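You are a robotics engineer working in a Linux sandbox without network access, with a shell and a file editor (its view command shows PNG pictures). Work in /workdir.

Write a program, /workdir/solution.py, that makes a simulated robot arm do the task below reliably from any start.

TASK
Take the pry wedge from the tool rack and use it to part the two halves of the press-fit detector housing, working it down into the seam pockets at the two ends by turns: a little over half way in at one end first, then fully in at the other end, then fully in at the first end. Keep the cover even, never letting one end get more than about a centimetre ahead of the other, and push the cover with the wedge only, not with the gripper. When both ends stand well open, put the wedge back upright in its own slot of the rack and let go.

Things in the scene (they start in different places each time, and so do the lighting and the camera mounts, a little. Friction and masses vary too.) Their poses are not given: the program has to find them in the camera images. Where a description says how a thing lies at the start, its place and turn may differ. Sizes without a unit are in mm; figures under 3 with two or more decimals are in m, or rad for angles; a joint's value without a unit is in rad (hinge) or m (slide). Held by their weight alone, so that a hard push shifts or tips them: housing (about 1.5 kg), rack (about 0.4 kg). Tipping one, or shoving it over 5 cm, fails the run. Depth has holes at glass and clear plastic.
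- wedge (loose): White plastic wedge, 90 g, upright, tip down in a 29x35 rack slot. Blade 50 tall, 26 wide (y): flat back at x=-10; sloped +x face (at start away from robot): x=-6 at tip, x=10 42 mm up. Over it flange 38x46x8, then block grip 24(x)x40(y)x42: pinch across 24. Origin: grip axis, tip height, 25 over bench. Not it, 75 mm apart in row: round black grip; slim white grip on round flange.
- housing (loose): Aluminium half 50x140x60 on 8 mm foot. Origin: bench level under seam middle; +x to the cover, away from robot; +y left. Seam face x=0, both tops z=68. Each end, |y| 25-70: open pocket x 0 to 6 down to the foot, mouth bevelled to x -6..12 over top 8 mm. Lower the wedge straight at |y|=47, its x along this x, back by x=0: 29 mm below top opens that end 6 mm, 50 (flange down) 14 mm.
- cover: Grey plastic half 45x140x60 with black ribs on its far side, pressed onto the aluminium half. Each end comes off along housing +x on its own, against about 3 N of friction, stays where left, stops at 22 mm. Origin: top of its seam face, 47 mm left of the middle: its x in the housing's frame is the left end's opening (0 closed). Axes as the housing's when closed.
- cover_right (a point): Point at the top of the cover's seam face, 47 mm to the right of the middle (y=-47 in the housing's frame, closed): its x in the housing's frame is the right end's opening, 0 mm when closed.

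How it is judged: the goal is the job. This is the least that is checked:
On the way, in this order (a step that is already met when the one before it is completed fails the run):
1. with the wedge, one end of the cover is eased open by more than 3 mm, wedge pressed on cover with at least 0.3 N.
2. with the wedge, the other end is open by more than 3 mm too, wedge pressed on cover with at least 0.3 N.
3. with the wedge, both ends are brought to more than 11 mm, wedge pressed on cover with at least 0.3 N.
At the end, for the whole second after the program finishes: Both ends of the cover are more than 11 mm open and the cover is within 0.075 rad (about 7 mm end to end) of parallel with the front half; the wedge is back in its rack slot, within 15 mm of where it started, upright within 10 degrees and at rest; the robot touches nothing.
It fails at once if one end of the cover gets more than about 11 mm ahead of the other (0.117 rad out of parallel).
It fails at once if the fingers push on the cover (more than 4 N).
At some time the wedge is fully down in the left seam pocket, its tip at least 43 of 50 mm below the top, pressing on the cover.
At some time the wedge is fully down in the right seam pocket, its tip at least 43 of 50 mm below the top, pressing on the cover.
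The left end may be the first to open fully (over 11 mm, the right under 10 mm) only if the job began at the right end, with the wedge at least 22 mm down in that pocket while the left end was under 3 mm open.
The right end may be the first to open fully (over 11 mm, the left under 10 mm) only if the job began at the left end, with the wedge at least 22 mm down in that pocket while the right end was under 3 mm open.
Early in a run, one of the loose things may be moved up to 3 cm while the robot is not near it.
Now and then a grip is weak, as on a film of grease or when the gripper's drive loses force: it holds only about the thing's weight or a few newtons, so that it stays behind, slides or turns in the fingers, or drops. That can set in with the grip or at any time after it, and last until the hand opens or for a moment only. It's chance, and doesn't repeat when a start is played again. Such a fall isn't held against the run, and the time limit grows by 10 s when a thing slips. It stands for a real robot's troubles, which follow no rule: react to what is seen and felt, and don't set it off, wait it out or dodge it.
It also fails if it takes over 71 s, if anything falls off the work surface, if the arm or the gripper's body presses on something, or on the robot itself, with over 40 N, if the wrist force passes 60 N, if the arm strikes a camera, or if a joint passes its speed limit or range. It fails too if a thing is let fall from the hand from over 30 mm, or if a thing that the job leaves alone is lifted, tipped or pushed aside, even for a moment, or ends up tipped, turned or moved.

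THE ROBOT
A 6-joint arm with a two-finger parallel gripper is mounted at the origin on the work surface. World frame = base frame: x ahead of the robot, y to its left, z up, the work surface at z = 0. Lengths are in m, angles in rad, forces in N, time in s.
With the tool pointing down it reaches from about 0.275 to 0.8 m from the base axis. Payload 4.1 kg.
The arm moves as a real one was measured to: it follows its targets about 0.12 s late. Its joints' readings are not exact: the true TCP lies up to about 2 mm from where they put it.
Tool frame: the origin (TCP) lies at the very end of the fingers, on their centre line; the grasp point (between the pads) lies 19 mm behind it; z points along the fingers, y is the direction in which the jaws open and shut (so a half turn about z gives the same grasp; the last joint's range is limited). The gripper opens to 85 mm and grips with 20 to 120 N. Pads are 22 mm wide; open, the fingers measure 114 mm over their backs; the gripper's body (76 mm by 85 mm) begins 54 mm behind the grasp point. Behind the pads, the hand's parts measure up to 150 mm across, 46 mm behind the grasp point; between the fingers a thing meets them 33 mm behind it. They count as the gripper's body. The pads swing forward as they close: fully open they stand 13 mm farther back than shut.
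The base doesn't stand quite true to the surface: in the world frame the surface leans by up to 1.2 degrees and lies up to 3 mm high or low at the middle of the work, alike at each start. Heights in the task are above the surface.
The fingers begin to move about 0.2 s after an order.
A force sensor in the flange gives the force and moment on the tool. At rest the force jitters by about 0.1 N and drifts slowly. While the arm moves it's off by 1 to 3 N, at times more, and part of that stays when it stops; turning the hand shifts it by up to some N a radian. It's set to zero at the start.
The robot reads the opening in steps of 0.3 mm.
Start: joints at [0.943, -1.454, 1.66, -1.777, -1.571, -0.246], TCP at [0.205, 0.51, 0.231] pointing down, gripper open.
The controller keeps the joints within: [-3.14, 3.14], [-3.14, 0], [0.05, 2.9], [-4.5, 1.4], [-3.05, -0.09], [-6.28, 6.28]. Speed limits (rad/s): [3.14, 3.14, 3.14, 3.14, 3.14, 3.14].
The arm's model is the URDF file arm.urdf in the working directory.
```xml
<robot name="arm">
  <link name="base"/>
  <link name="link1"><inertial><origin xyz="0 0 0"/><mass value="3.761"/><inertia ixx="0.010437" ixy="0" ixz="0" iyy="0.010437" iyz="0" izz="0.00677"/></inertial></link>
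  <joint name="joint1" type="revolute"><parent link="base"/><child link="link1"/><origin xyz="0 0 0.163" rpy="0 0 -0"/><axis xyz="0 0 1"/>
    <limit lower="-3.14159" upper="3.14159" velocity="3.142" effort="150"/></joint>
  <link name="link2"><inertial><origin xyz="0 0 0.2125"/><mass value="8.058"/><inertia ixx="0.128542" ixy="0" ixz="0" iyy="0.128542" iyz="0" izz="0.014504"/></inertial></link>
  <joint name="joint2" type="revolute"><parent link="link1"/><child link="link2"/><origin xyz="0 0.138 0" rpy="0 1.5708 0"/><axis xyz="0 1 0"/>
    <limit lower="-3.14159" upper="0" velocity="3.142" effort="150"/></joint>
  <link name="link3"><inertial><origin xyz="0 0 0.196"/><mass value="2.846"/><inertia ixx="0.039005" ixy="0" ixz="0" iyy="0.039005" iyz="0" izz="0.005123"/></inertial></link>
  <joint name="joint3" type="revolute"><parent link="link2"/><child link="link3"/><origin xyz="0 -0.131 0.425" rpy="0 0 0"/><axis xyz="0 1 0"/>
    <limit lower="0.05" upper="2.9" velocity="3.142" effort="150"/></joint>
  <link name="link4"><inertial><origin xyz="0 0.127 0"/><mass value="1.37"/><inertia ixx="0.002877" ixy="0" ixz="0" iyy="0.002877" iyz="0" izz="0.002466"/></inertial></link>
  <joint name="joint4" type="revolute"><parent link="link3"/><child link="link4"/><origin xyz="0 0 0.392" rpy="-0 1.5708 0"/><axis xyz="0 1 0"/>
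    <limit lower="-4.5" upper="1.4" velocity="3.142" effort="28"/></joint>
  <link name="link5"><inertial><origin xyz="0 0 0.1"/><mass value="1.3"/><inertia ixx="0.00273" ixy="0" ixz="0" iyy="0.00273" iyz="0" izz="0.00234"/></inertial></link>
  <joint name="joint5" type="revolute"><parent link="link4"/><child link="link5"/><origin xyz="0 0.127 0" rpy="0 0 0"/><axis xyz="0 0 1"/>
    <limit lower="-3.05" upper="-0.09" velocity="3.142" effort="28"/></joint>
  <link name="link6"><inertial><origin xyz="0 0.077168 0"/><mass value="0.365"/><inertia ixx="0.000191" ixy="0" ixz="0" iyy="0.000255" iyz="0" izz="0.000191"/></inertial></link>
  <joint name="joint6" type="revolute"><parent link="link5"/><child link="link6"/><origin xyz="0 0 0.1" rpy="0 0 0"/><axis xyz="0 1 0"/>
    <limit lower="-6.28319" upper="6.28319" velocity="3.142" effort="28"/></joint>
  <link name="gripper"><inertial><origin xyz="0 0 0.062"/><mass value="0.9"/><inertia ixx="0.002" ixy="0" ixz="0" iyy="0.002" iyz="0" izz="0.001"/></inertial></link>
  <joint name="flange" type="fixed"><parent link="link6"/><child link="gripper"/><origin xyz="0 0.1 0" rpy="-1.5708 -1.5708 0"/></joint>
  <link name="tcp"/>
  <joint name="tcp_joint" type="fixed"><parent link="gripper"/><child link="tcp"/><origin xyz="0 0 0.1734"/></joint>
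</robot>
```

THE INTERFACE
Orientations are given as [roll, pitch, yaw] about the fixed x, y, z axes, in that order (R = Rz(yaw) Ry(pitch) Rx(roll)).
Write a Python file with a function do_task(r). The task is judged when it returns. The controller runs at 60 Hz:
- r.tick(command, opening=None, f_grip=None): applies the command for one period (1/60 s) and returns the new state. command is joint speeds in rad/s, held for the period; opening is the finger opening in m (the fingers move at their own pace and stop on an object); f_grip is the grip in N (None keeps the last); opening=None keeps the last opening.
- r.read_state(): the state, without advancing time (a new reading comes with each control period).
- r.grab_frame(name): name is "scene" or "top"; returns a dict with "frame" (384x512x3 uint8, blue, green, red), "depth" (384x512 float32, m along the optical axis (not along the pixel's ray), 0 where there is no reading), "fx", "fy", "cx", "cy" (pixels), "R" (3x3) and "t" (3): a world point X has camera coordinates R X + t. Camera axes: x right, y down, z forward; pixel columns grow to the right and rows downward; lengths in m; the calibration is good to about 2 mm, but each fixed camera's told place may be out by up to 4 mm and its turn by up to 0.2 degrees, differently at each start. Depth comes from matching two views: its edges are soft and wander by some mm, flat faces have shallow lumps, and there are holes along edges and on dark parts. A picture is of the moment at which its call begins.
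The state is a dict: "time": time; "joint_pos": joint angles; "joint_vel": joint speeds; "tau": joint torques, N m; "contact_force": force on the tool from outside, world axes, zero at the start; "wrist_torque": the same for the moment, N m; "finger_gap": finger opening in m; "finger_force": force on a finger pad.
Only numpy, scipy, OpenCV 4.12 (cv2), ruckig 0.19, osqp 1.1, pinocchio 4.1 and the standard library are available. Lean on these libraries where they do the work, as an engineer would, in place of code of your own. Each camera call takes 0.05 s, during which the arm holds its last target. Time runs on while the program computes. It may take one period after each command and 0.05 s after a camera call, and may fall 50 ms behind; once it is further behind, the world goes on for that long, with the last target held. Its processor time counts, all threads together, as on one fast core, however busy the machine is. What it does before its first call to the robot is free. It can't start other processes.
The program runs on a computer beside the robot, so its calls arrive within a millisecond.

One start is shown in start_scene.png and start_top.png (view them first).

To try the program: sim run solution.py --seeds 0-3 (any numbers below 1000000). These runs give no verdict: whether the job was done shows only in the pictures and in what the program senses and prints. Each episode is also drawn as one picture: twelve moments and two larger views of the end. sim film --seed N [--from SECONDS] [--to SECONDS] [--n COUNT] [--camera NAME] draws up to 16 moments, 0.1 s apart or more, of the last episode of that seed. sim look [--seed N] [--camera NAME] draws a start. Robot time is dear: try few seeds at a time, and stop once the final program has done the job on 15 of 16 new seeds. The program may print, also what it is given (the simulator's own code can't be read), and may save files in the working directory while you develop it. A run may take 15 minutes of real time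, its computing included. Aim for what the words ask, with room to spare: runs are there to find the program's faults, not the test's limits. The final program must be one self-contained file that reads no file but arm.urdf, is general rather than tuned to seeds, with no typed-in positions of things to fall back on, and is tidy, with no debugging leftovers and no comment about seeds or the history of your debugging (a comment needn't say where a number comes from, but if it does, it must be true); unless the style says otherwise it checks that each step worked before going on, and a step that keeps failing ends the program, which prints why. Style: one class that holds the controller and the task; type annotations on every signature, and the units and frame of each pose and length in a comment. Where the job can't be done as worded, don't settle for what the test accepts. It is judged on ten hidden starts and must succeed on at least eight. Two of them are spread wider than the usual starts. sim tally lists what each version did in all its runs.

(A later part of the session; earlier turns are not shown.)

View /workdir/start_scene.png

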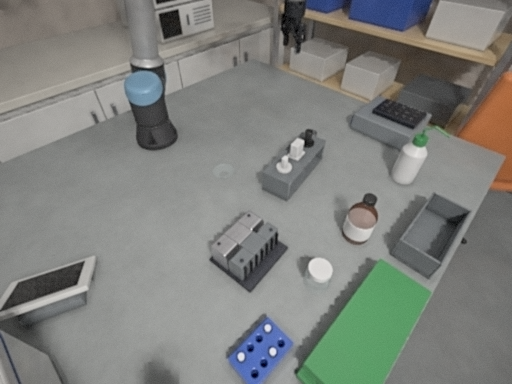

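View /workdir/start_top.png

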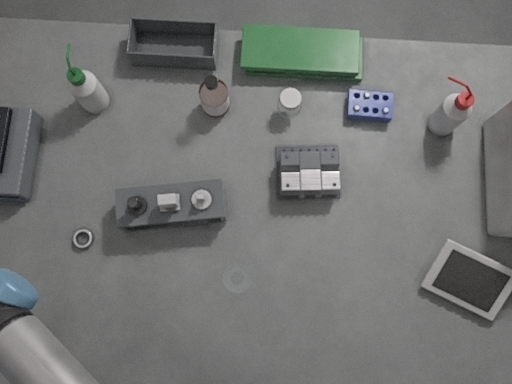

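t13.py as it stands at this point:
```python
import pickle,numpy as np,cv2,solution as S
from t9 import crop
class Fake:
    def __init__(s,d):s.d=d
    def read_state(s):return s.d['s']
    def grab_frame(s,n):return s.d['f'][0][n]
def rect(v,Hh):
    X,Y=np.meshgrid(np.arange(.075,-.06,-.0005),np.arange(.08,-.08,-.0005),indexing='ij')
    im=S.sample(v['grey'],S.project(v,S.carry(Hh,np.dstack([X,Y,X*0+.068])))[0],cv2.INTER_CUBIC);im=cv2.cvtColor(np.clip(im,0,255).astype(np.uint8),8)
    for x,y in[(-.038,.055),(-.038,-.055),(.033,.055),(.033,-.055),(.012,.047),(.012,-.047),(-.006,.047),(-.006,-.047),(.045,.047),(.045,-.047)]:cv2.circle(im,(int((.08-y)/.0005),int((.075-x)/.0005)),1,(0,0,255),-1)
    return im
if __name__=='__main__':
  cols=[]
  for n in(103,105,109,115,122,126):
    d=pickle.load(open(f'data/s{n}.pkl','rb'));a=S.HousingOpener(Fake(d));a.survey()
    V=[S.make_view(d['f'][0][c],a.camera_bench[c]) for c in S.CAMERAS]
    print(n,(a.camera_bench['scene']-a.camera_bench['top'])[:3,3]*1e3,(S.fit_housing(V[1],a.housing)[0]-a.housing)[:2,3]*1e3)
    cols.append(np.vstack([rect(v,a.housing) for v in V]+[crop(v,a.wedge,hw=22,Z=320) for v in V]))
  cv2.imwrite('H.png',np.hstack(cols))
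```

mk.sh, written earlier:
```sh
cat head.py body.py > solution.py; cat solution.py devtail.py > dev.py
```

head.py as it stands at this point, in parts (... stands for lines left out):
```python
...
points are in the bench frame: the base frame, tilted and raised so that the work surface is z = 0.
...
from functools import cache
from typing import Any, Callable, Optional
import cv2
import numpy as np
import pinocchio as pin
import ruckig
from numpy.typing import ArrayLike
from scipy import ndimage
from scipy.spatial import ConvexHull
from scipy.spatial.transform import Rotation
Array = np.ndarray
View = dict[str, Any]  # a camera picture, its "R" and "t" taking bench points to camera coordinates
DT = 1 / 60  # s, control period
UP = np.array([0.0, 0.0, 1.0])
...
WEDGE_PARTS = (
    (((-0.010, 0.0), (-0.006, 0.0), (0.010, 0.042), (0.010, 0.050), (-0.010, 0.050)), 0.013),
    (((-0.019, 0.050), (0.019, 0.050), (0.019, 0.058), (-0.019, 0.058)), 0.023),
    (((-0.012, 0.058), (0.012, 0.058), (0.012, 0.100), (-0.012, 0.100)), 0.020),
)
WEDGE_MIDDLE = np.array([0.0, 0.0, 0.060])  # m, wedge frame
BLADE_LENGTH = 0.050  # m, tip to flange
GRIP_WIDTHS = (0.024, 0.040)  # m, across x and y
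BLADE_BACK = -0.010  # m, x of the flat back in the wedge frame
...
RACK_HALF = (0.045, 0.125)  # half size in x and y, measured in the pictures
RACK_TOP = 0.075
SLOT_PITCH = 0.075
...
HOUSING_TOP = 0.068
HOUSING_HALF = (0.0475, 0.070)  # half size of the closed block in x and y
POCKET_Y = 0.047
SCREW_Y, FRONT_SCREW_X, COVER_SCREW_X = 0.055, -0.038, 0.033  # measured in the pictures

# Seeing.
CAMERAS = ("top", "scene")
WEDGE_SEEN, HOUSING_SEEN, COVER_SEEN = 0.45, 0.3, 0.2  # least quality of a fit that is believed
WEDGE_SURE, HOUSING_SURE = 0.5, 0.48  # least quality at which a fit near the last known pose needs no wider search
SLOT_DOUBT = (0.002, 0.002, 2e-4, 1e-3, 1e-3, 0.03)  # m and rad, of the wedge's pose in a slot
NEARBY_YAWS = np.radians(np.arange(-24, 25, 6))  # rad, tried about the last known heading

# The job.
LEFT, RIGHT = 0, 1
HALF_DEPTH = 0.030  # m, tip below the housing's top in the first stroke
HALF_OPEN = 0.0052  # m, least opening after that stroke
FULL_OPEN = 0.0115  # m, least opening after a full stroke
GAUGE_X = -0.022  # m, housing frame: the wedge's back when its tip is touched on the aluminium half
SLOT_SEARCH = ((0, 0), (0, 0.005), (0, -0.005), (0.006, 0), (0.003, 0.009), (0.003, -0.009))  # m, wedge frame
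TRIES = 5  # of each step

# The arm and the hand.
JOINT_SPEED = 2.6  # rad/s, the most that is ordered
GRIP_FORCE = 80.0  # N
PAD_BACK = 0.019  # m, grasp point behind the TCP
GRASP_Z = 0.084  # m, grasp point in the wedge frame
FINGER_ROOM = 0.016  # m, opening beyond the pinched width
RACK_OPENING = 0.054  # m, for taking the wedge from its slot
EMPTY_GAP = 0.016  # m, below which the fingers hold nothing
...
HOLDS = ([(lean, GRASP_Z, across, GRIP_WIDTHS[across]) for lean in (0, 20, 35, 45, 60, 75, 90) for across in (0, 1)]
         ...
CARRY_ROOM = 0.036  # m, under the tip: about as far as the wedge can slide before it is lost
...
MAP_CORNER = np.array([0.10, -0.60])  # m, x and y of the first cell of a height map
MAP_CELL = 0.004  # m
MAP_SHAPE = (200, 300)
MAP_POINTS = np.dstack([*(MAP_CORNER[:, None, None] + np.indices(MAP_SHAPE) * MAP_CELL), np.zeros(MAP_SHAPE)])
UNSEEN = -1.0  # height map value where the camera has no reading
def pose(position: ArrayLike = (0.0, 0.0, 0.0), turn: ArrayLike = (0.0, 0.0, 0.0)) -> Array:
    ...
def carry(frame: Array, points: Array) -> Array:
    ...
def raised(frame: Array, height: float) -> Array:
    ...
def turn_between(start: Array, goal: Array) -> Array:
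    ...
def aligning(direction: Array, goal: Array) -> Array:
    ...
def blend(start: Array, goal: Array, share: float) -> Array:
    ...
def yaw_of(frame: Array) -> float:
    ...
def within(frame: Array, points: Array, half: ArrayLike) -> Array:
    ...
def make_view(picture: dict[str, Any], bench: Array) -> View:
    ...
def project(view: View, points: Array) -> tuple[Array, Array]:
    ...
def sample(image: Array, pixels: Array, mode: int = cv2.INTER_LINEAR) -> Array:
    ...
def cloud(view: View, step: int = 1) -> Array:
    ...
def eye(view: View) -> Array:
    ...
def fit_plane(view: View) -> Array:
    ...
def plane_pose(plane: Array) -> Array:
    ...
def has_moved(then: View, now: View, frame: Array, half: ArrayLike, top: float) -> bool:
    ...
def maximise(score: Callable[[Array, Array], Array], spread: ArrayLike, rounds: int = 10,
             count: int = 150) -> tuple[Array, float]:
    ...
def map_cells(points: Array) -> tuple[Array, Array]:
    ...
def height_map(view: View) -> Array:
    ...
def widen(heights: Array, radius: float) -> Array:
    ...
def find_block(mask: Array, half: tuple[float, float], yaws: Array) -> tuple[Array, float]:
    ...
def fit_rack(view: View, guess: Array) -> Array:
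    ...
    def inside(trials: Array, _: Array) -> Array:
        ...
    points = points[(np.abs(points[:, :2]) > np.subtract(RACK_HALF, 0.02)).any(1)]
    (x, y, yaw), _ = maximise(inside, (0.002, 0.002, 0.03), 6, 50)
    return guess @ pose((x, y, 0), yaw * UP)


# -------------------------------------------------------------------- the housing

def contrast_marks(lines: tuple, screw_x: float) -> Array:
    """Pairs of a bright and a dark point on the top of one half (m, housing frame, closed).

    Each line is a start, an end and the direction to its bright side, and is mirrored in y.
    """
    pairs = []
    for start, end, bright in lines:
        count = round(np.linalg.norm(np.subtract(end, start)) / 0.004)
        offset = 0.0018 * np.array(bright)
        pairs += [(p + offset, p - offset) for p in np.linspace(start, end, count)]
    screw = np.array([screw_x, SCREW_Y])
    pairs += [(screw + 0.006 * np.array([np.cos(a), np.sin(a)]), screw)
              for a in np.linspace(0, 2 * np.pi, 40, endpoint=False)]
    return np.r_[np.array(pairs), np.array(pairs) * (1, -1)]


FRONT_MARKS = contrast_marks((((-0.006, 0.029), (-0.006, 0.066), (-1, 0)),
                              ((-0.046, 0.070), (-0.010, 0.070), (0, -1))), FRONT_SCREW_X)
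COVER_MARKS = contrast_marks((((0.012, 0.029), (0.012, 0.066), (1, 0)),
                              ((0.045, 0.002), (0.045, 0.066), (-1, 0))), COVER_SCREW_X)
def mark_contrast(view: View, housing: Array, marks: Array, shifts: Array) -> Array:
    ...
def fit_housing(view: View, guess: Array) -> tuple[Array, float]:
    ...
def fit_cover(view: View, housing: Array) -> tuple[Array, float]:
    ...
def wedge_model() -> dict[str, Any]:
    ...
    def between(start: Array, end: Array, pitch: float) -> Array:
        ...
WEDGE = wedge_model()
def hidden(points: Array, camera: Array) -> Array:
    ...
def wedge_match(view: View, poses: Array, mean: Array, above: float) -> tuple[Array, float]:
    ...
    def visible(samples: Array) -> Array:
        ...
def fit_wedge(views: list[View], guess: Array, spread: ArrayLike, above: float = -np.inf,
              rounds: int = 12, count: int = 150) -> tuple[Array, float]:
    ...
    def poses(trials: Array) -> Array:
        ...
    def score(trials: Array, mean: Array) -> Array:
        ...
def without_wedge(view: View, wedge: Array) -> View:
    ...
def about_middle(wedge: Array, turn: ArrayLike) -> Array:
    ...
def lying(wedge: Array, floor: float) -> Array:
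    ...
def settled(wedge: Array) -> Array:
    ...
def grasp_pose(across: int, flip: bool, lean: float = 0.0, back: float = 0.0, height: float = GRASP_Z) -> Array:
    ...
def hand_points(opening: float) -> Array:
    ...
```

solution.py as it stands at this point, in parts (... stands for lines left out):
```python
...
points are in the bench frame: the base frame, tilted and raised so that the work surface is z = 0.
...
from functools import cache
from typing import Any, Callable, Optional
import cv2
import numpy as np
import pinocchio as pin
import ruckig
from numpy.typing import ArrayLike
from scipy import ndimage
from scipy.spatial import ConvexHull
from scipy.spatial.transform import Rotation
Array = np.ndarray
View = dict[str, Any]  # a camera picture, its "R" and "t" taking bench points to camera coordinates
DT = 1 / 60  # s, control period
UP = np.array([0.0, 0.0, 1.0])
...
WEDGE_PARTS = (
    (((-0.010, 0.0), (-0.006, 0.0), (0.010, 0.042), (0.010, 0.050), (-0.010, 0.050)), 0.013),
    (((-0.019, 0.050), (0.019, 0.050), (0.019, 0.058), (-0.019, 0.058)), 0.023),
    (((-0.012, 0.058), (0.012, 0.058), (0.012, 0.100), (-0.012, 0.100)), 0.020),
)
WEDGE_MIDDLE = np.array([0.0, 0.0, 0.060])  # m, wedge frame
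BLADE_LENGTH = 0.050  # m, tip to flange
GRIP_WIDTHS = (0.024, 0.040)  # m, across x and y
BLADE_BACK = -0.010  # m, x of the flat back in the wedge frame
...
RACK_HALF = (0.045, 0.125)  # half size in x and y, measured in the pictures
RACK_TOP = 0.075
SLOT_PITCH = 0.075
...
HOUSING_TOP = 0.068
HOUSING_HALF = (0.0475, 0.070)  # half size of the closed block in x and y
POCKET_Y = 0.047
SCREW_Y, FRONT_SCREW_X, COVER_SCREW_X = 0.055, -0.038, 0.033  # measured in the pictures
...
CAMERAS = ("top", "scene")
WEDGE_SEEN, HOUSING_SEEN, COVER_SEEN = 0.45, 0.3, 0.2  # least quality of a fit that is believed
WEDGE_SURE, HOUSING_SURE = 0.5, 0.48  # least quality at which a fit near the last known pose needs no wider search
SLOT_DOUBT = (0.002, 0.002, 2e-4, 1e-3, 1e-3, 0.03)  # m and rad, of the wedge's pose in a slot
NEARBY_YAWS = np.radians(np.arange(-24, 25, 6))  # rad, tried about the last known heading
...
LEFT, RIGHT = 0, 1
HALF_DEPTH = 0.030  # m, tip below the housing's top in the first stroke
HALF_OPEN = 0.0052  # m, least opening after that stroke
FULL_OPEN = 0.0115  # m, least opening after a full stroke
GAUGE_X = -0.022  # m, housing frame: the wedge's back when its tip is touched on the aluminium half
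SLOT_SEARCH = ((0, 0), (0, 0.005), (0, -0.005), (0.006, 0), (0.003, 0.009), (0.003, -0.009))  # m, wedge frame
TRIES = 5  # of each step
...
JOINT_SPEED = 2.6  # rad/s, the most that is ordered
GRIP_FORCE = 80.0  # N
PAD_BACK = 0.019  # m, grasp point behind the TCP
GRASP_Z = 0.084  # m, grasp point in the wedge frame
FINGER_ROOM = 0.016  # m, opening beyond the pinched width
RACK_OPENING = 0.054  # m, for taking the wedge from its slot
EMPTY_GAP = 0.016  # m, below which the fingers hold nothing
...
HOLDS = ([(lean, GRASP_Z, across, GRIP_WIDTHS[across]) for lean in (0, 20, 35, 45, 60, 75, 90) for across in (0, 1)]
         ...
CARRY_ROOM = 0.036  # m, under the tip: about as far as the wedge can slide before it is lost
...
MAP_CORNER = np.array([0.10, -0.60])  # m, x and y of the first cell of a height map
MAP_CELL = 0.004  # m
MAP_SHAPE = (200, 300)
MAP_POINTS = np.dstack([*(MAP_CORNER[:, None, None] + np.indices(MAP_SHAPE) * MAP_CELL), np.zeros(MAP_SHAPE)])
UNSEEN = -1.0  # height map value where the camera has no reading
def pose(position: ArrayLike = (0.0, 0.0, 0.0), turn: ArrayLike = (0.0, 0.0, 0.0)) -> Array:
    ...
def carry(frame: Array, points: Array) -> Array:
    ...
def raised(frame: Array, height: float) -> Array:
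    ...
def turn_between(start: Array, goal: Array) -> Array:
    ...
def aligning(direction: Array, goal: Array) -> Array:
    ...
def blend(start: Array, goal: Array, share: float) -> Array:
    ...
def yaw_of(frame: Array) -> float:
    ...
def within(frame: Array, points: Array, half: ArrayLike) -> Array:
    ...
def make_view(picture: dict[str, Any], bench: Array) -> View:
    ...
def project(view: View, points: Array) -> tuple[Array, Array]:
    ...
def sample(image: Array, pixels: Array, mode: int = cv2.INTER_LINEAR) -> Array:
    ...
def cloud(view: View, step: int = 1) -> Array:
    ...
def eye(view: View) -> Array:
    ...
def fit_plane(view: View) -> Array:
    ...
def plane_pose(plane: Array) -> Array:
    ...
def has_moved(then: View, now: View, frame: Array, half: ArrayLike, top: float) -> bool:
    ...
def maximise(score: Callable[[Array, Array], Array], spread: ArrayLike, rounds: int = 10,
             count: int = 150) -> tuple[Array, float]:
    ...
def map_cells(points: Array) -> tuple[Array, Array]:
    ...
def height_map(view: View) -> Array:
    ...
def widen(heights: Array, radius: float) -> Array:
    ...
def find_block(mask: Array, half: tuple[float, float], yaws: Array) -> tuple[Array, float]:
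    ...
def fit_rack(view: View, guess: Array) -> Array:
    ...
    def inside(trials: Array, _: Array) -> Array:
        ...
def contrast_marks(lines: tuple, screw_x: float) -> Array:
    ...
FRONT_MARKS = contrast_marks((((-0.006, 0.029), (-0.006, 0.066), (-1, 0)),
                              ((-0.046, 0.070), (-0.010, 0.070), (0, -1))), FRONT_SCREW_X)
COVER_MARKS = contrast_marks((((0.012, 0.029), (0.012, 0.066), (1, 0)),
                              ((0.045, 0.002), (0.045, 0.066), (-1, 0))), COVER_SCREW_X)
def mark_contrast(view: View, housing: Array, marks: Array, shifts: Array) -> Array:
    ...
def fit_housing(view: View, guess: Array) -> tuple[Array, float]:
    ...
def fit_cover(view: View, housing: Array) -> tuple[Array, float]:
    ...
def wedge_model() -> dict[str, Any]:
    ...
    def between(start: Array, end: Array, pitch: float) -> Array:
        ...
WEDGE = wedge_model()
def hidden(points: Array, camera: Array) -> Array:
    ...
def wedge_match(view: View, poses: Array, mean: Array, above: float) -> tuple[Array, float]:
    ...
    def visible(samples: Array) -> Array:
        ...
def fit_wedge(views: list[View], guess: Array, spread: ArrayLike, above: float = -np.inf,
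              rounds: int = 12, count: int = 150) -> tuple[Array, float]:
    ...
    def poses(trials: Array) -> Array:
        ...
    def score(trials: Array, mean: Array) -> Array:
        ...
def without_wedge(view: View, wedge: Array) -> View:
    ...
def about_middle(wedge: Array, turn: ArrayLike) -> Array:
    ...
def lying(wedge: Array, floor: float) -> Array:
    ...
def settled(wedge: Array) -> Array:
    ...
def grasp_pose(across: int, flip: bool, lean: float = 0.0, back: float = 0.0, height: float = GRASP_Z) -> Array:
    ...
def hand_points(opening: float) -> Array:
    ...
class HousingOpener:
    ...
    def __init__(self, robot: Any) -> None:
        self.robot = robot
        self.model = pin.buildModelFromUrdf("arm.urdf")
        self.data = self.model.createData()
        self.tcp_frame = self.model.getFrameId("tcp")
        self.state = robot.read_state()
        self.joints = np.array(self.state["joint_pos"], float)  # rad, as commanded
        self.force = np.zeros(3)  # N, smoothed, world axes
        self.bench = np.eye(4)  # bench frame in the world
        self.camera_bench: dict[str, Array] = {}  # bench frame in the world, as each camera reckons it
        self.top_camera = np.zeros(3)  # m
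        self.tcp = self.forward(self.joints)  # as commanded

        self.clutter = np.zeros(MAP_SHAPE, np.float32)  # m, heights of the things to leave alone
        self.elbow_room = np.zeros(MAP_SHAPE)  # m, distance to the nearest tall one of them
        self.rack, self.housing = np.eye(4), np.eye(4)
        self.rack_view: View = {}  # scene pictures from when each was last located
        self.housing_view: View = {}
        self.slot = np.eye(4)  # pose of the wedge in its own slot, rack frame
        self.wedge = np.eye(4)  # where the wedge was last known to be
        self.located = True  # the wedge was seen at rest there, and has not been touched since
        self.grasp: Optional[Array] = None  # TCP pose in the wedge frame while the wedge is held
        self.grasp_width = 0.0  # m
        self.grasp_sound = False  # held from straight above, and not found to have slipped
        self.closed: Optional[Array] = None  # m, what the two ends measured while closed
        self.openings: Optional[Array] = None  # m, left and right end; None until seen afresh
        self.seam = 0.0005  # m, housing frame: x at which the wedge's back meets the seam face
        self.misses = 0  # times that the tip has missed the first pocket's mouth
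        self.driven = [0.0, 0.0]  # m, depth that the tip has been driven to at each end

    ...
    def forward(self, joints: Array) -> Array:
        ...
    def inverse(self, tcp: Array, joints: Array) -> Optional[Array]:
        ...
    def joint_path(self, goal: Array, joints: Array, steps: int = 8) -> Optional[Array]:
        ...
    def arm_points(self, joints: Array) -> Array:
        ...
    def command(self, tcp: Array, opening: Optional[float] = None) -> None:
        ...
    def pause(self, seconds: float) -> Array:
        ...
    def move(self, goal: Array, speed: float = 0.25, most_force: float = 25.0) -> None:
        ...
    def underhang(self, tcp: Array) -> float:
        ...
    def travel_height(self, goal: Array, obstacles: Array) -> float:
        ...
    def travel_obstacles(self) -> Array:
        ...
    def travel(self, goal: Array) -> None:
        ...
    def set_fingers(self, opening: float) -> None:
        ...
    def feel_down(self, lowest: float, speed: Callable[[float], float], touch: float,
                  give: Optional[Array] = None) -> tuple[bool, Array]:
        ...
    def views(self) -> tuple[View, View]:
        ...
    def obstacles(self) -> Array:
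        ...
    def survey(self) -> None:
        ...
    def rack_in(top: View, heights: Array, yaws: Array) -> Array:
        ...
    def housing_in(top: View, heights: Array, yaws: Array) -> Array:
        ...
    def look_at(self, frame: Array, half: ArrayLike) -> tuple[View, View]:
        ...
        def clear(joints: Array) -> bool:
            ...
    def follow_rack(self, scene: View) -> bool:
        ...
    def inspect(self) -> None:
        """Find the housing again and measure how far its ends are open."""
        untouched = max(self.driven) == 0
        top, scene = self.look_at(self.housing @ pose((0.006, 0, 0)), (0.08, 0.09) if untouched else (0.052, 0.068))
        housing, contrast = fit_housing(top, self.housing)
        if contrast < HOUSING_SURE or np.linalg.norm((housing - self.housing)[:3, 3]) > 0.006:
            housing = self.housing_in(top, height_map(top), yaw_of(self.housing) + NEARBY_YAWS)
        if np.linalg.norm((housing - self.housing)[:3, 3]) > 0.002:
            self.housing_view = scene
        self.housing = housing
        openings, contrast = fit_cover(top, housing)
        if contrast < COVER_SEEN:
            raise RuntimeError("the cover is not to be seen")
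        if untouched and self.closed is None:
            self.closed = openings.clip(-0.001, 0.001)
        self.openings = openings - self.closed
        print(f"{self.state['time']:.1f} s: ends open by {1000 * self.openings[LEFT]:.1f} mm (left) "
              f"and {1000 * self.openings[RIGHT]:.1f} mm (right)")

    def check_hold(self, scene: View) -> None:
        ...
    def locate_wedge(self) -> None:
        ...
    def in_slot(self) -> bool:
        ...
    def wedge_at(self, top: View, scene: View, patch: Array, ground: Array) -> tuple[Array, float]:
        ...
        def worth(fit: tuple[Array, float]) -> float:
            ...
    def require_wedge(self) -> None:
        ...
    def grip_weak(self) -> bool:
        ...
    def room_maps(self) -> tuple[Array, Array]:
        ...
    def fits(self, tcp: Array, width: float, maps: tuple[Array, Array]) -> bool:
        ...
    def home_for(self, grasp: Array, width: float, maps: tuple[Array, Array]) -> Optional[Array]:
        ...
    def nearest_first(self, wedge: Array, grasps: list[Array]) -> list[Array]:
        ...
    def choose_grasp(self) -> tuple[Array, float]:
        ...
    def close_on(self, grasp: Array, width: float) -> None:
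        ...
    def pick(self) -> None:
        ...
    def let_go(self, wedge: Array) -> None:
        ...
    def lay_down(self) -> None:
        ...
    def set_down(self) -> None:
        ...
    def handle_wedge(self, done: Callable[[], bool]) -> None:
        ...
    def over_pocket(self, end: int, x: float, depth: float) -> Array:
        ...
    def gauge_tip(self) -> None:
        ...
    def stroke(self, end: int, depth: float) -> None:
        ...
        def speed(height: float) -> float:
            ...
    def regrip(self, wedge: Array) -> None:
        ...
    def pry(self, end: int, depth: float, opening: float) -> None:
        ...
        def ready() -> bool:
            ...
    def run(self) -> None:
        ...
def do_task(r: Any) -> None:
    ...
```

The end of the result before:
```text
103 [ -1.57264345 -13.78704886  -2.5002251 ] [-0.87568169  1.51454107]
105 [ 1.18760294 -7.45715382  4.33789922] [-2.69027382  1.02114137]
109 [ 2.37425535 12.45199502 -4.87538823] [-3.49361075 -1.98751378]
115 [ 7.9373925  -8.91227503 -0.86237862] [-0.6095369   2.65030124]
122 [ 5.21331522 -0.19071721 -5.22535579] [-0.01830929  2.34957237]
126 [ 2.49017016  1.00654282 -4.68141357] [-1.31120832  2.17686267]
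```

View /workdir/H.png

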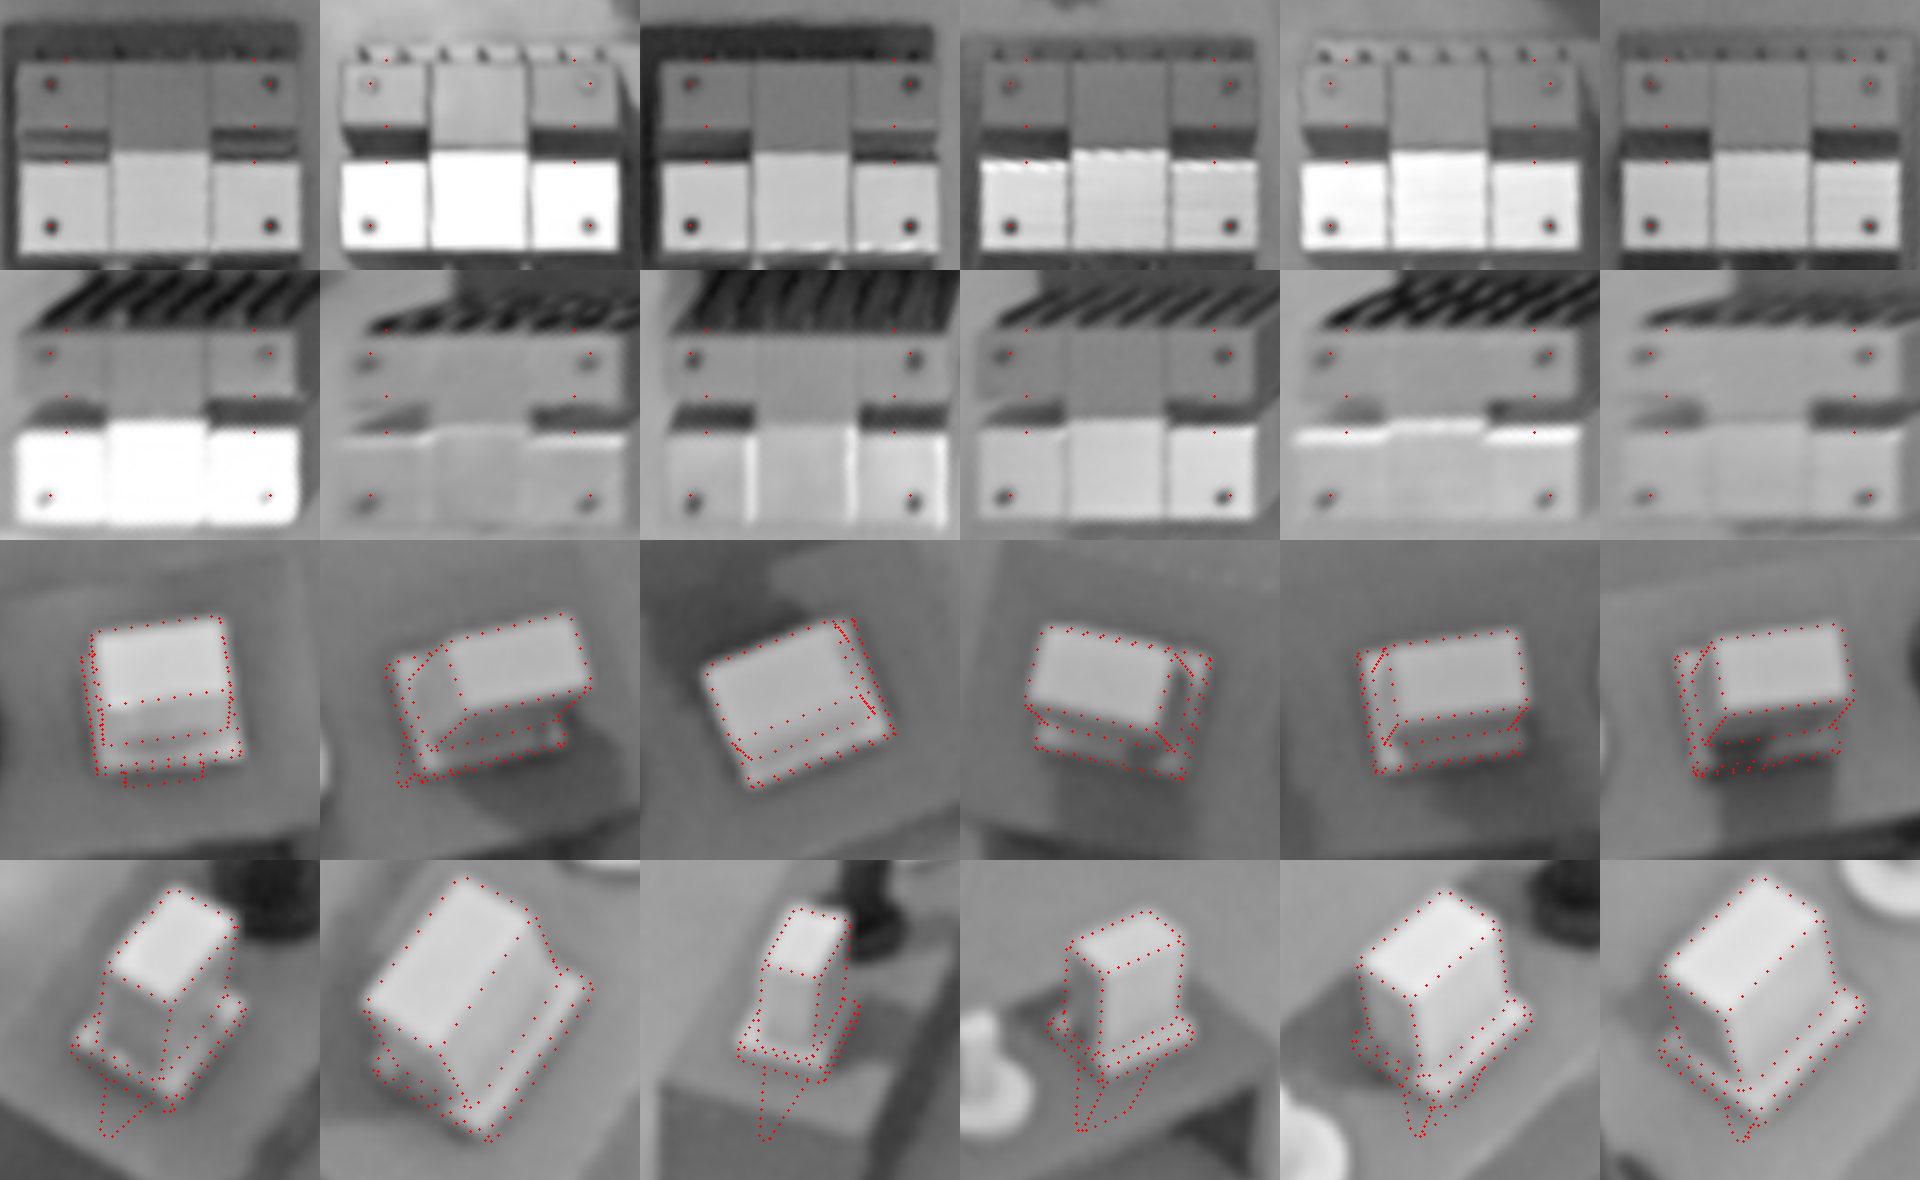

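```bash
cd /workdir; sim run dev.py --seeds 105; sim run dev.py --seeds 122; sim run dev.py --seeds 109
```

```text
seed 105: ran (49.36 s, 0.56 s of it while the program computed)
  peaks (forces smoothed over 0.04 s; joint_speed as a share of its limit): {'wrist_N': 13.8, 'joint_speed': 0.6}
  printed:
       grasp 0.0 0.024 0
    4.7 s: ends open by -1.5 mm (left) and -1.5 mm (right)
       feel 10.5 True [-12.1  47.   67.3]
       feel 13.9 False [ 9.4 47.  38. ]
    15.6 s: ends open by 5.1 mm (left) and -1.2 mm (right)
       feel 18.6 True [-11.9  47.   68. ]
       feel 22.3 False [ 6.9 47.  36. ]
    24.0 s: ends open by 6.8 mm (left) and -2.3 mm (right)
       feel 30.3 True [  8.8 -47.   18. ]
    32.2 s: ends open by 5.7 mm (left) and 14.2 mm (right)
       feel 38.4 True [ 9.4 47.1 18. ]
    40.2 s: ends open by 14.0 mm (left) and 12.9 mm (right)
       feel 46.7 True [ -33.  -556.8   25.8]
       let go 47.9 True True [4.5 1.1 0. ] from home [ 4.3 -0.1  0. ]
    47.9 s: both ends are open and the wedge is back in its slot.
       data/run_027_5976.pkl
seed 105 drawn, picture: /workdir/pics/film_74_105.png
1 run
seed 122: ran (38.73 s, 0.52 s of it while the program computed)
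  peaks (forces smoothed over 0.04 s; joint_speed as a share of its limit): {'wrist_N': 18.03, 'joint_speed': 0.61}
  printed:
       grasp 0.0 0.024 0
    4.2 s: ends open by -1.5 mm (left) and -1.7 mm (right)
       feel 9.4 True [-12.   47.   68.6]
       feel 12.6 False [ 9.6 47.  38. ]
    14.3 s: ends open by 6.6 mm (left) and -1.7 mm (right)
       feel 20.4 True [ 10.5 -46.9  17.9]
    22.3 s: ends open by 6.9 mm (left) and 14.6 mm (right)
       feel 28.3 True [10.8 47.1 18. ]
    30.1 s: ends open by 13.7 mm (left) and 12.7 mm (right)
       feel 36.1 True [-102.9 -352.3   24.6]
       let go 37.3 True True [-1.2 -0.3  0. ] from home [-1. -0.  0.]
    37.3 s: both ends are open and the wedge is back in its slot.
       data/run_028_4995.pkl
seed 122 drawn, picture: /workdir/pics/film_75_122.png
1 run
seed 109: ran (38.98 s, 0.55 s of it while the program computed)
  peaks (forces smoothed over 0.04 s; joint_speed as a share of its limit): {'wrist_N': 21.75, 'joint_speed': 0.62}
  printed:
       grasp 0.0 0.024 0
    3.8 s: ends open by 0.0 mm (left) and 0.0 mm (right)
    6.2 s: ease the left end: the housing has been moved
    7.3 s: ends open by -0.5 mm (left) and 0.2 mm (right)
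       feel 10.5 True [-12.   47.   67.4]
       feel 14.2 False [ 8.8 47.  38. ]
    15.7 s: ends open by 5.9 mm (left) and 1.0 mm (right)
       feel 22.1 True [  9.5 -47.2  17.9]
    23.9 s: ends open by 5.9 mm (left) and 14.9 mm (right)
       feel 30.1 True [ 9.2 46.9 18.1]
    31.8 s: ends open by 13.5 mm (left) and 14.6 mm (right)
       feel 36.3 True [-26.6 323.9  25.8]
       let go 37.5 True True [-0.1 -0.8  0. ] from home [ 0.2 -0.7  0. ]
    37.5 s: both ends are open and the wedge is back in its slot.
       data/run_029_4342.pkl
seed 109 drawn, picture: /workdir/pics/film_76_109.png
1 run
```

```bash
cd /workdir; cat > t14.py <<'E'
import sys,pickle,glob,numpy as np,cv2,os
import solution as S
from t13 import rect,Fake
np.set_printoptions(precision=2,suppress=True,linewidth=150)
if not os.path.exists('data/cases.pk'):
  cases=[]
  for f in sorted(glob.glob('data/run_*')):
    n=int(f[9:12])
    if n in(14,):continue
    d=pickle.load(open(f,'rb'));seen=set()
    half=7.9 if 4<=n<=13 else 7.4
    for p in d['pics']:
        v=p[1][0];Hh,q=max((S.fit_housing(v,H) for H in(p[5],d['housing'])),key=lambda a:a[1])
        if q<.52:continue
        o=S.fit_cover(v,Hh)[0]*1e3
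        P=S.carry(Hh,np.array([[(x,y,.068) for x in(.02,.045) for y in(-.06,0,.06)]]));px,z=S.project(v,P);dd=S.sample(v['depth'],px,0)
        if ((dd>0)&(dd<z-.03)).any():continue
        st=0 if o[0]<2.5 else 1 if o[1]<4 else 2 if o[0]<10 else 3
        if st in seen or (st in(1,2) and n in(2,3,27) and not(n==27 and st==1)):continue
        seen.add(st);cases.append((n,st,{k:x for k,x in v.items() if k!='depth'},Hh,np.array([(0,0),(half,0),(half-.2,15.1),(13.9,15.)][st])))
  for n in(103,115,126):
    d=pickle.load(open(f'data/s{n}.pkl','rb'));a=S.HousingOpener(Fake(d));a.survey();cases.append((n,0,S.make_view(d['f'][0]['top'],a.camera_bench['top']),a.housing,np.zeros(2)))
  pickle.dump(cases,open('data/cases.pk','wb'))
cases=pickle.load(open('data/cases.pk','rb'));print(len(cases))
cv2.imwrite('H.png',np.vstack([np.hstack([rect(c[2],c[3]) for c in cases if c[0] in ns and c[1]>0][:6]) for ns in((27,28,29),(7,8,9),(10,11,12))]))
def marks(lines,sx,k,w=.0018):
    pairs=[]
    for a,b,br,n in lines:pairs+=[(p+w*np.array(br),p-w*np.array(br)) for p in np.linspace(a,b,n)]
    sc=np.array([sx,.055]);pairs+=[(sc+.006*np.array([np.cos(a),np.sin(a)]),sc) for a in np.linspace(0,2*np.pi,k,endpoint=False)]
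    return np.r_[np.array(pairs),np.array(pairs)*(1,-1)]
def mc(fn):
  def mark_contrast(view,housing,marks,shifts):
    x, y = marks.reshape(-1, 2).T
    cos, sin = np.cos(shifts[:, 2:]), np.sin(shifts[:, 2:])
    points = np.stack([shifts[:, :1] + cos * x - sin * y, shifts[:, 1:2] + sin * x + cos * y,np.full((len(shifts), len(x)), .068)], -1)
    grey = S.sample(view["grey"], S.project(view, S.carry(housing, points))[0])
    return fn(grey[:, ::2] - grey[:, 1::2]).mean(1)
  return mark_contrast
fns={'sat':lambda s:s/(abs(s)+50),'lin':lambda s:s/100,'sq':lambda s:s*abs(s)/(s*s+60**2)}
if __name__=='__main__':
 for fn in fns:
  for nb,nf,nm,nd in((9,16,0,40),(20,16,0,16),(20,10,8,16),(20,0,8,20),(20,8,0,24)):
    S.mark_contrast=mc(fns[fn])
    S.COVER_MARKS=marks([((0.012,0.029),(0.012,0.066),(1,0),nb),((0.045,0.002),(0.045,0.066),(-1,0),nf),((0,.002),(0,.021),(1,0),nm)],.033,nd)
    E=[];Q=[]
    for n,st,v,H,tr in cases:
        Hh,q=S.fit_housing(v,H);o,cq=S.fit_cover(v,Hh);E.append(o*1e3-tr);Q.append((q,cq))
    E=np.array(E);st=np.array([c[1] for c in cases]);g=np.array([c[0] in(27,28,115,126) for c in cases])
    print(fn,nb,nf,nm,nd,'mean',np.array([E[st==k].mean() for k in range(4)]),'sd %.2f'%E.std(),'range %.1f %.1f'%(E.min(),E.max()),'glare %.1f %.1f'%(E[g].min(),E[g].max()),np.min(Q,0))
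E
OMP_NUM_THREADS=1 python3 t14.py
```

View /workdir/H.png

```text
109
sat 9 16 0 40 mean [-0.55 -0.86 -1.14 -1.01] sd 0.80 range -3.3 0.7 glare -3.3 -0.5 [0.52 0.23]
sat 20 16 0 16 mean [-0.84 -1.22 -1.49 -1.35] sd 0.68 range -3.2 0.3 glare -2.7 -0.6 [0.52 0.24]
sat 20 10 8 16 mean [-0.76 -0.23 -1.29 -1.09] sd 0.82 range -3.2 1.5 glare -2.4 1.2 [0.52 0.15]
sat 20 0 8 20 mean [-0.5  -0.13 -1.18 -0.85] sd 1.01 range -3.1 4.3 glare -2.7 4.3 [0.52 0.17]
sat 20 8 0 24 mean [-0.84 -1.17 -1.37 -1.15] sd 0.65 range -3.0 0.3 glare -3.0 -0.7 [0.52 0.26]
lin 9 16 0 40 mean [ 0.17  0.01 -1.01 -0.82] sd 2.81 range -3.2 24.0 glare -3.2 24.0 [0.58 0.16]
lin 20 16 0 16 mean [-0.75 -1.11 -1.35 -1.14] sd 0.68 range -3.3 0.4 glare -2.1 -0.5 [0.58 0.19]
lin 20 10 8 16 mean [-0.36 -0.37 -1.12 -0.85] sd 1.11 range -3.2 10.5 glare -2.5 10.5 [0.58 0.1 ]
lin 20 0 8 20 mean [ 0.73 -0.26 -1.01 -0.65] sd 2.89 range -3.3 24.7 glare -2.7 23.5 [0.58 0.13]
lin 20 8 0 24 mean [-0.75 -1.06 -1.22 -0.95] sd 0.67 range -3.2 0.4 glare -2.2 -0.2 [0.58 0.19]
sq 9 16 0 40 mean [ 1.48  1.58 -0.92 -0.68] sd 4.54 range -2.8 25.3 glare -2.8 23.2 [0.47 0.08]
sq 20 16 0 16 mean [-0.69 -1.05 -1.25 -1.03] sd 0.64 range -3.4 0.4 glare -1.9 -0.3 [0.47 0.12]
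sq 20 10 8 16 mean [ 0.79 -0.51 -1.04 -0.77] sd 2.86 range -3.4 25.1 glare -2.7 23.2 [0.47 0.07]
sq 20 0 8 20 mean [ 1.13 -0.42 -0.93 -0.63] sd 3.01 range -3.6 24.9 glare -2.2 23.2 [0.47 0.08]
sq 20 8 0 24 mean [-0.68 -1.01 -1.1  -0.86] sd 0.67 range -3.4 0.4 glare -1.6 0.3 [0.47 0.12]
```

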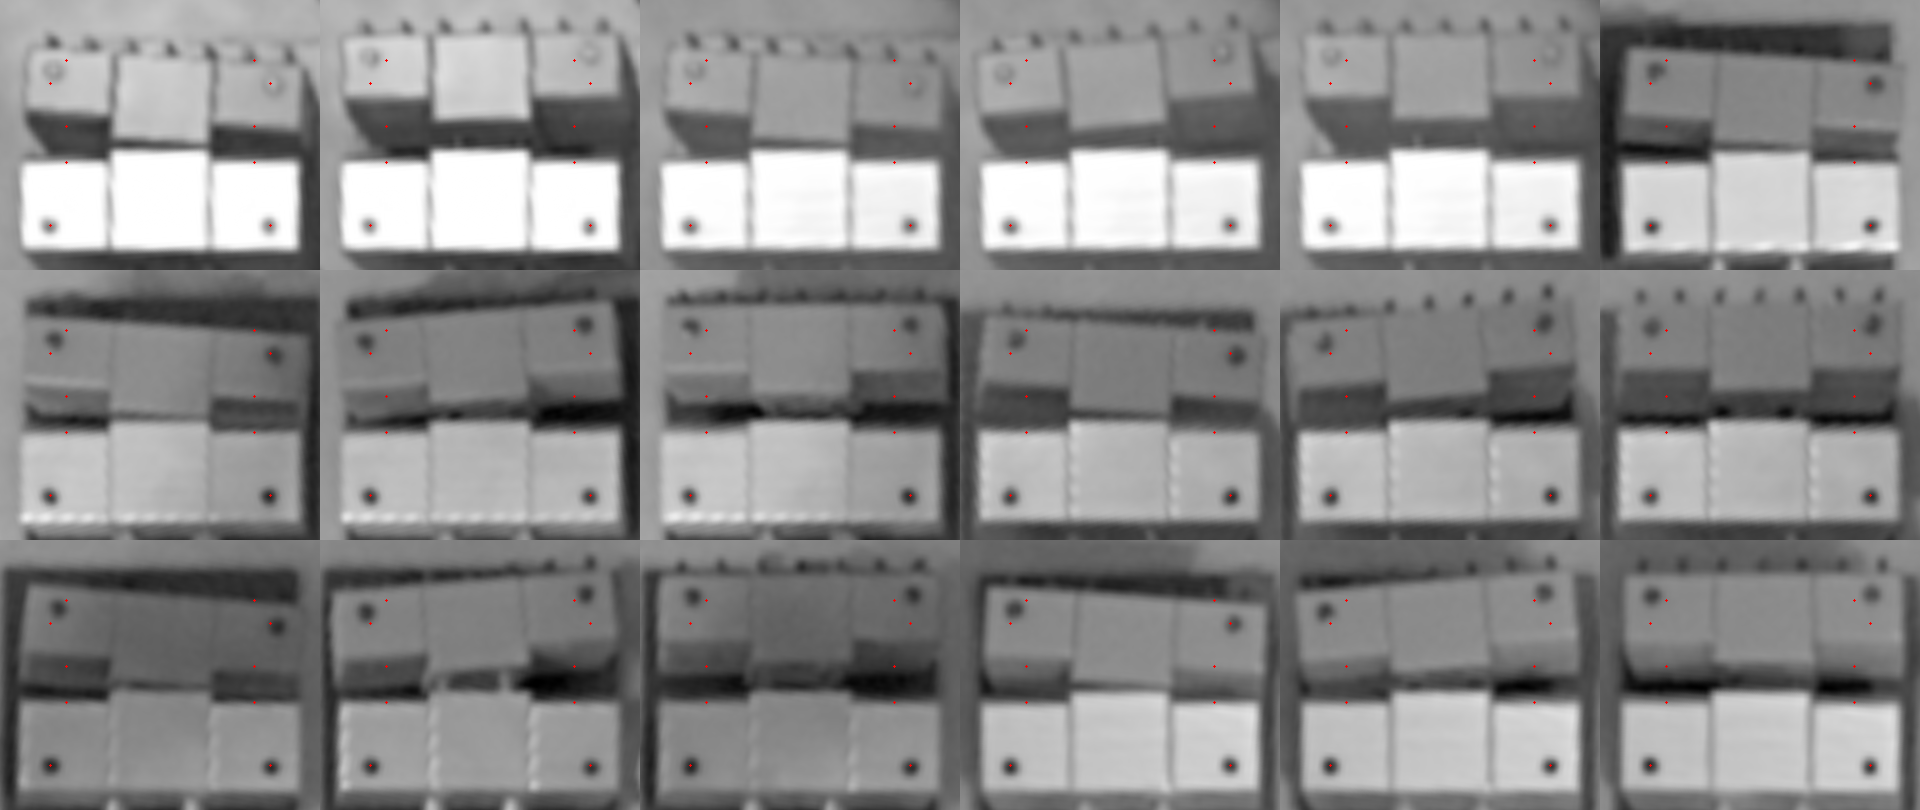

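```bash
cd /workdir; cat > t15.py <<'E'
from t14 import *
def fit(view,H,mk,grid,fine):
    start=grid[mc(fns['sat'])(view,H,mk,grid).argmax()];f=mc(fns[fine])
    step,q=S.maximise(lambda t,_:f(view,H,mk,start+t),(.001,.001,.015),6,80);return start+step,mc(fns['sat'])(view,H,mk,(start+step)[None])[0]
G=np.mgrid[-0.002:0.0231:0.001, 0:1, -0.14:0.141:0.02].reshape(3, -1).T
HH=[S.fit_housing(c[2],c[3])[0] for c in cases]
for fine in('sat','sq'):
  for nb,nf,nd in((20,8,24),(20,8,32),(20,4,32),(20,0,32),(16,8,40)):
    mk=marks([((0.012,0.029),(0.012,0.066),(1,0),nb),((0.045,0.002),(0.045,0.066),(-1,0),nf)],.033,nd);E=[];Q=[]
    for (n,st,v,H,tr),Hh in zip(cases,HH):
        (x,_,yaw),q=fit(v,Hh,mk,G,fine);E.append((x+np.array([-.047,.047])*np.sin(yaw))*1e3-tr);Q.append(q)
    E=np.array(E);o=np.argsort(E.min(1))[:5];print(fine,nb,nf,nd,'mean %.2f sd %.2f max %.1f q %.2f'%(E.mean(),E.std(),E.max(),min(Q)),[(cases[i][0],cases[i][1],round(float(E[i].min()),1)) for i in o])
E
OMP_NUM_THREADS=1 python3 t15.py
```

```text
109
sat 20 8 24 mean -1.11 sd 0.65 max 0.3 q 0.26 [(28, 3, -3.0), (9, 2, -3.0), (27, 1, -2.7), (9, 1, -2.6), (8, 1, -2.5)]
sat 20 8 32 mean -1.04 sd 0.67 max 0.3 q 0.25 [(28, 3, -3.2), (9, 2, -2.9), (27, 1, -2.7), (28, 1, -2.6), (8, 1, -2.5)]
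sat 20 4 32 mean -1.04 sd 0.67 max 0.4 q 0.25 [(28, 3, -3.2), (9, 2, -2.9), (27, 1, -2.7), (28, 1, -2.6), (8, 1, -2.6)]
sat 20 0 32 mean -1.01 sd 0.67 max 0.5 q 0.26 [(9, 2, -2.9), (28, 3, -2.9), (8, 1, -2.6), (28, 1, -2.5), (8, 2, -2.5)]
sat 16 8 40 mean -0.92 sd 0.71 max 0.5 q 0.24 [(28, 3, -3.2), (27, 1, -3.0), (28, 1, -2.7), (8, 2, -2.6), (8, 1, -2.5)]
sq 20 8 24 mean -0.89 sd 0.67 max 0.5 q 0.26 [(9, 1, -3.6), (9, 2, -3.3), (9, 3, -2.8), (8, 1, -2.5), (2, 3, -2.4)]
sq 20 8 32 mean -0.82 sd 0.71 max 0.6 q 0.25 [(9, 1, -3.3), (9, 2, -3.0), (9, 3, -2.6), (8, 2, -2.6), (8, 1, -2.5)]
sq 20 4 32 mean -0.79 sd 0.74 max 0.7 q 0.26 [(9, 1, -3.5), (9, 2, -3.2), (9, 3, -2.8), (8, 2, -2.7), (8, 1, -2.5)]
sq 20 0 32 mean -0.78 sd 0.77 max 1.0 q 0.27 [(9, 1, -3.6), (9, 2, -3.2), (8, 2, -3.0), (9, 3, -2.7), (8, 1, -2.6)]
sq 16 8 40 mean -0.69 sd 0.75 max 1.0 q 0.24 [(8, 2, -2.9), (8, 1, -2.5), (28, 3, -2.4), (27, 1, -2.4), (18, 2, -2.4)]
```

```bash
cd /workdir; sed -i '/^for fine in/,$d' t15.py; cat >> t15.py <<'E'
mk=marks([((0.012,0.029),(0.012,0.066),(1,0),20),((0.045,0.002),(0.045,0.066),(-1,0),8)],.033,24);E={}
for (n,st,v,H,tr),Hh in zip(cases,HH):
    (x,_,yaw),q=fit(v,Hh,mk,G,'sat');E[n,st]=(x+np.array([-.047,.047])*np.sin(yaw))*1e3-tr
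for al in(0,.5,1):
  for nm,f in(('each',lambda e:e),('mean',np.mean)):
    D=np.array([E[k]-al*f(E[k[0],0]) for k in E if k[1] and (k[0],0) in E]);print(al,nm,len(D),'%.2f %.2f %.1f %.1f'%(D.mean(),D.std(),D.min(),D.max()))
E
OMP_NUM_THREADS=1 python3 t15.py
```

```text
109
0 each 77 -1.23 0.67 -3.0 0.2
0 mean 77 -1.23 0.67 -3.0 0.2
0.5 each 77 -0.81 0.67 -2.4 0.6
0.5 mean 77 -0.81 0.63 -2.2 0.6
1 each 77 -0.40 0.75 -1.9 1.4
1 mean 77 -0.40 0.65 -1.8 1.3
```

```bash
cd /workdir; python3 - <<'E'
s=open('head.py').read()
def rep(a,b):
    global s
    assert a in s,a
    s=s.replace(a,b)
old=s[s.index("def contrast_marks"):s.index("def mark_contrast")]
rep(old,'''def contrast_marks(lines: tuple, screw_x: float, screw_count: int) -> Array:
    """Pairs of a bright and a dark point on the top of one half (m, housing frame, closed).

    Each line is a start, an end, the direction to its bright side and a number of pairs. The screw at
    `screw_x` (m) gets `screw_count` pairs. All are mirrored in y.
    """
    pairs = []
    for start, end, bright, count in lines:
        offset = 0.0018 * np.array(bright)
        pairs += [(p + offset, p - offset) for p in np.linspace(start, end, count)]
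    screw = np.array([screw_x, SCREW_Y])
    pairs += [(screw + 0.006 * np.array([np.cos(a), np.sin(a)]), screw)
              for a in np.linspace(0, 2 * np.pi, screw_count, endpoint=False)]
    return np.r_[np.array(pairs), np.array(pairs) * (1, -1)]


FRONT_MARKS = contrast_marks((((-0.006, 0.029), (-0.006, 0.066), (-1, 0), 9),
                              ((-0.046, 0.070), (-0.010, 0.070), (0, -1), 9)), FRONT_SCREW_X, 40)
COVER_MARKS = contrast_marks((((0.012, 0.029), (0.012, 0.066), (1, 0), 20),
                              ((0.045, 0.002), (0.045, 0.066), (-1, 0), 8)), COVER_SCREW_X, 24)


''')
rep("HALF_OPEN = 0.0052","HALF_OPEN = 0.0055");rep("= 0.45, 0.3, 0.2 ","= 0.45, 0.3, 0.15 ")
open('head.py','w').write(s)
s=open('body.py').read()
rep("self.closed: Optional[Array] = None  # m, what the two ends measured while closed","self.closed: Optional[float] = None  # m, what the closed cover measured: the zero of the openings")
rep("        if untouched and self.closed is None:\n            self.closed = openings.clip(-0.001, 0.001)","        if self.closed is None:\n            self.closed = float(np.clip(openings.mean(), -0.003, 0.001))")
open('body.py','w').write(s)
E
cat > hook2.py <<'E'

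def make_hook():
    st={'n':0}
    def hook(s,opening):
        if s.grasp is not None and not st['n']:
            far=np.hypot(*(np.linalg.inv(s.housing)@s.wedge)[:2,3]);n=sum(d>0 for d in s.driven)
            if SCEN=='down' and n==1 and far>.1: st['n']=1;s.grasp=pose((0,0,-.016))@s.grasp;print('   HOOK',s.state['time'])
            if SCEN=='turn' and n==2 and far>.1: st['n']=1;s.grasp=s.grasp@pose((0,0,-.019),(0,.22,0))@pose((0,0,.019));print('   HOOK',s.state['time'])
            if SCEN=='up' and n==1 and far>.1: st['n']=1;s.grasp=pose((0,0,.006))@s.grasp;print('   HOOK',s.state['time'])
        return opening
    return hook
E
sh mk.sh; i=30; for sc in down turn up; do (cat dev.py; echo "SCEN='$sc'"; cat hook2.py) > dev_$sc.py; sim run dev_$sc.py --seeds $i; i=$((i+1)); done
```

```text
seed 30: ran (50.41 s, 0.62 s of it while the program computed)
  peaks (forces smoothed over 0.04 s; joint_speed as a share of its limit): {'wrist_N': 18.25, 'joint_speed': 0.47}
  printed:
       grasp 0.0 0.024 0
    4.5 s: ends open by -0.1 mm (left) and 0.1 mm (right)
       feel 9.8 True [-12.   47.   68.4]
       feel 13.2 False [10.2 47.  38. ]
       HOOK 14.25
    14.7 s: ends open by 7.1 mm (left) and 0.4 mm (right)
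    15.9 s: open the right end: the wedge has slipped in the fingers
       feel 21.2 True [ 121.4 -398.5   25.9]
       let go 22.5 True True [-2.2 -4.4  0. ] from home [-0.7 -4.9  0. ]
       grasp 22.5 0.024 0
       feel 32.6 True [ 10.3 -47.   18.2]
    34.4 s: ends open by 7.1 mm (left) and 15.5 mm (right)
       feel 40.3 True [11.1 47.  18.4]
    42.0 s: ends open by 14.4 mm (left) and 15.2 mm (right)
       feel 47.7 True [ 124.9 -397.2   25.1]
       let go 49.0 True True [ 1. -0.  0.] from home [1.6 0.3 0. ]
    49.0 s: both ends are open and the wedge is back in its slot.
       data/run_030_6064.pkl
seed 30 drawn, picture: /workdir/pics/film_77_30.png
1 run
seed 31: ran (47.82 s, 0.58 s of it while the program computed)
  peaks (forces smoothed over 0.04 s; joint_speed as a share of its limit): {'wrist_N': 17.2, 'joint_speed': 0.48}
  printed:
       grasp 0.0 0.024 0
    5.5 s: ends open by 0.4 mm (left) and -0.4 mm (right)
       feel 8.6 True [-12.1  47.   68.2]
       feel 12.9 False [ 6.7 47.  38. ]
    14.5 s: ends open by 6.7 mm (left) and -0.3 mm (right)
       feel 20.7 True [  6.  -47.2  18.2]
       HOOK 21.775
    22.2 s: ends open by 6.3 mm (left) and 13.9 mm (right)
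    23.5 s: open the left end: the wedge has slipped in the fingers
       feel 28.0 True [ 72.5 199.   26.7]
       let go 29.2 True True [1.6 1.3 0. ] from home [1.6 1.4 0. ]
       grasp 29.2 0.024 0
       feel 38.8 True [ 6.4 46.9 18.2]
    40.5 s: ends open by 13.9 mm (left) and 14.2 mm (right)
       feel 45.1 True [ 73.2 199.4  25.1]
       let go 46.3 True True [ 1.4 -1.1  0. ] from home [ 2.6 -1.   0. ]
    46.3 s: both ends are open and the wedge is back in its slot.
       data/run_031_6161.pkl
seed 31 drawn, picture: /workdir/pics/film_78_31.png
1 run
seed 32: ran (47.26 s, 0.62 s of it while the program computed)
  peaks (forces smoothed over 0.04 s; joint_speed as a share of its limit): {'wrist_N': 14.05, 'joint_speed': 0.58}
  printed:
       grasp 0.0 0.024 0
    5.5 s: ends open by 0.3 mm (left) and -0.3 mm (right)
       feel 9.1 True [-12.   47.   68.3]
       feel 12.3 False [10. 47. 38.]
       HOOK 13.5833
    14.1 s: ends open by 5.2 mm (left) and -0.4 mm (right)
       feel 18.1 True [-12.  47.  62.]
       feel 21.4 False [ 9.3 47.  36. ]
    23.1 s: ends open by 6.6 mm (left) and -1.1 mm (right)
       feel 29.1 True [  9.8 -47.1  18. ]
    30.8 s: ends open by 7.2 mm (left) and 14.1 mm (right)
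       feel 36.8 True [10.  47.  18.1]
    38.7 s: ends open by 13.1 mm (left) and 13.3 mm (right)
       feel 44.6 True [-122.1  267.8   24.8]
       let go 45.8 True True [ 0.3 -1.3  0. ] from home [-0.4 -1.3  0. ]
    45.8 s: both ends are open and the wedge is back in its slot.
       data/run_032_5986.pkl
seed 32 drawn, picture: /workdir/pics/film_79_32.png
1 run
```

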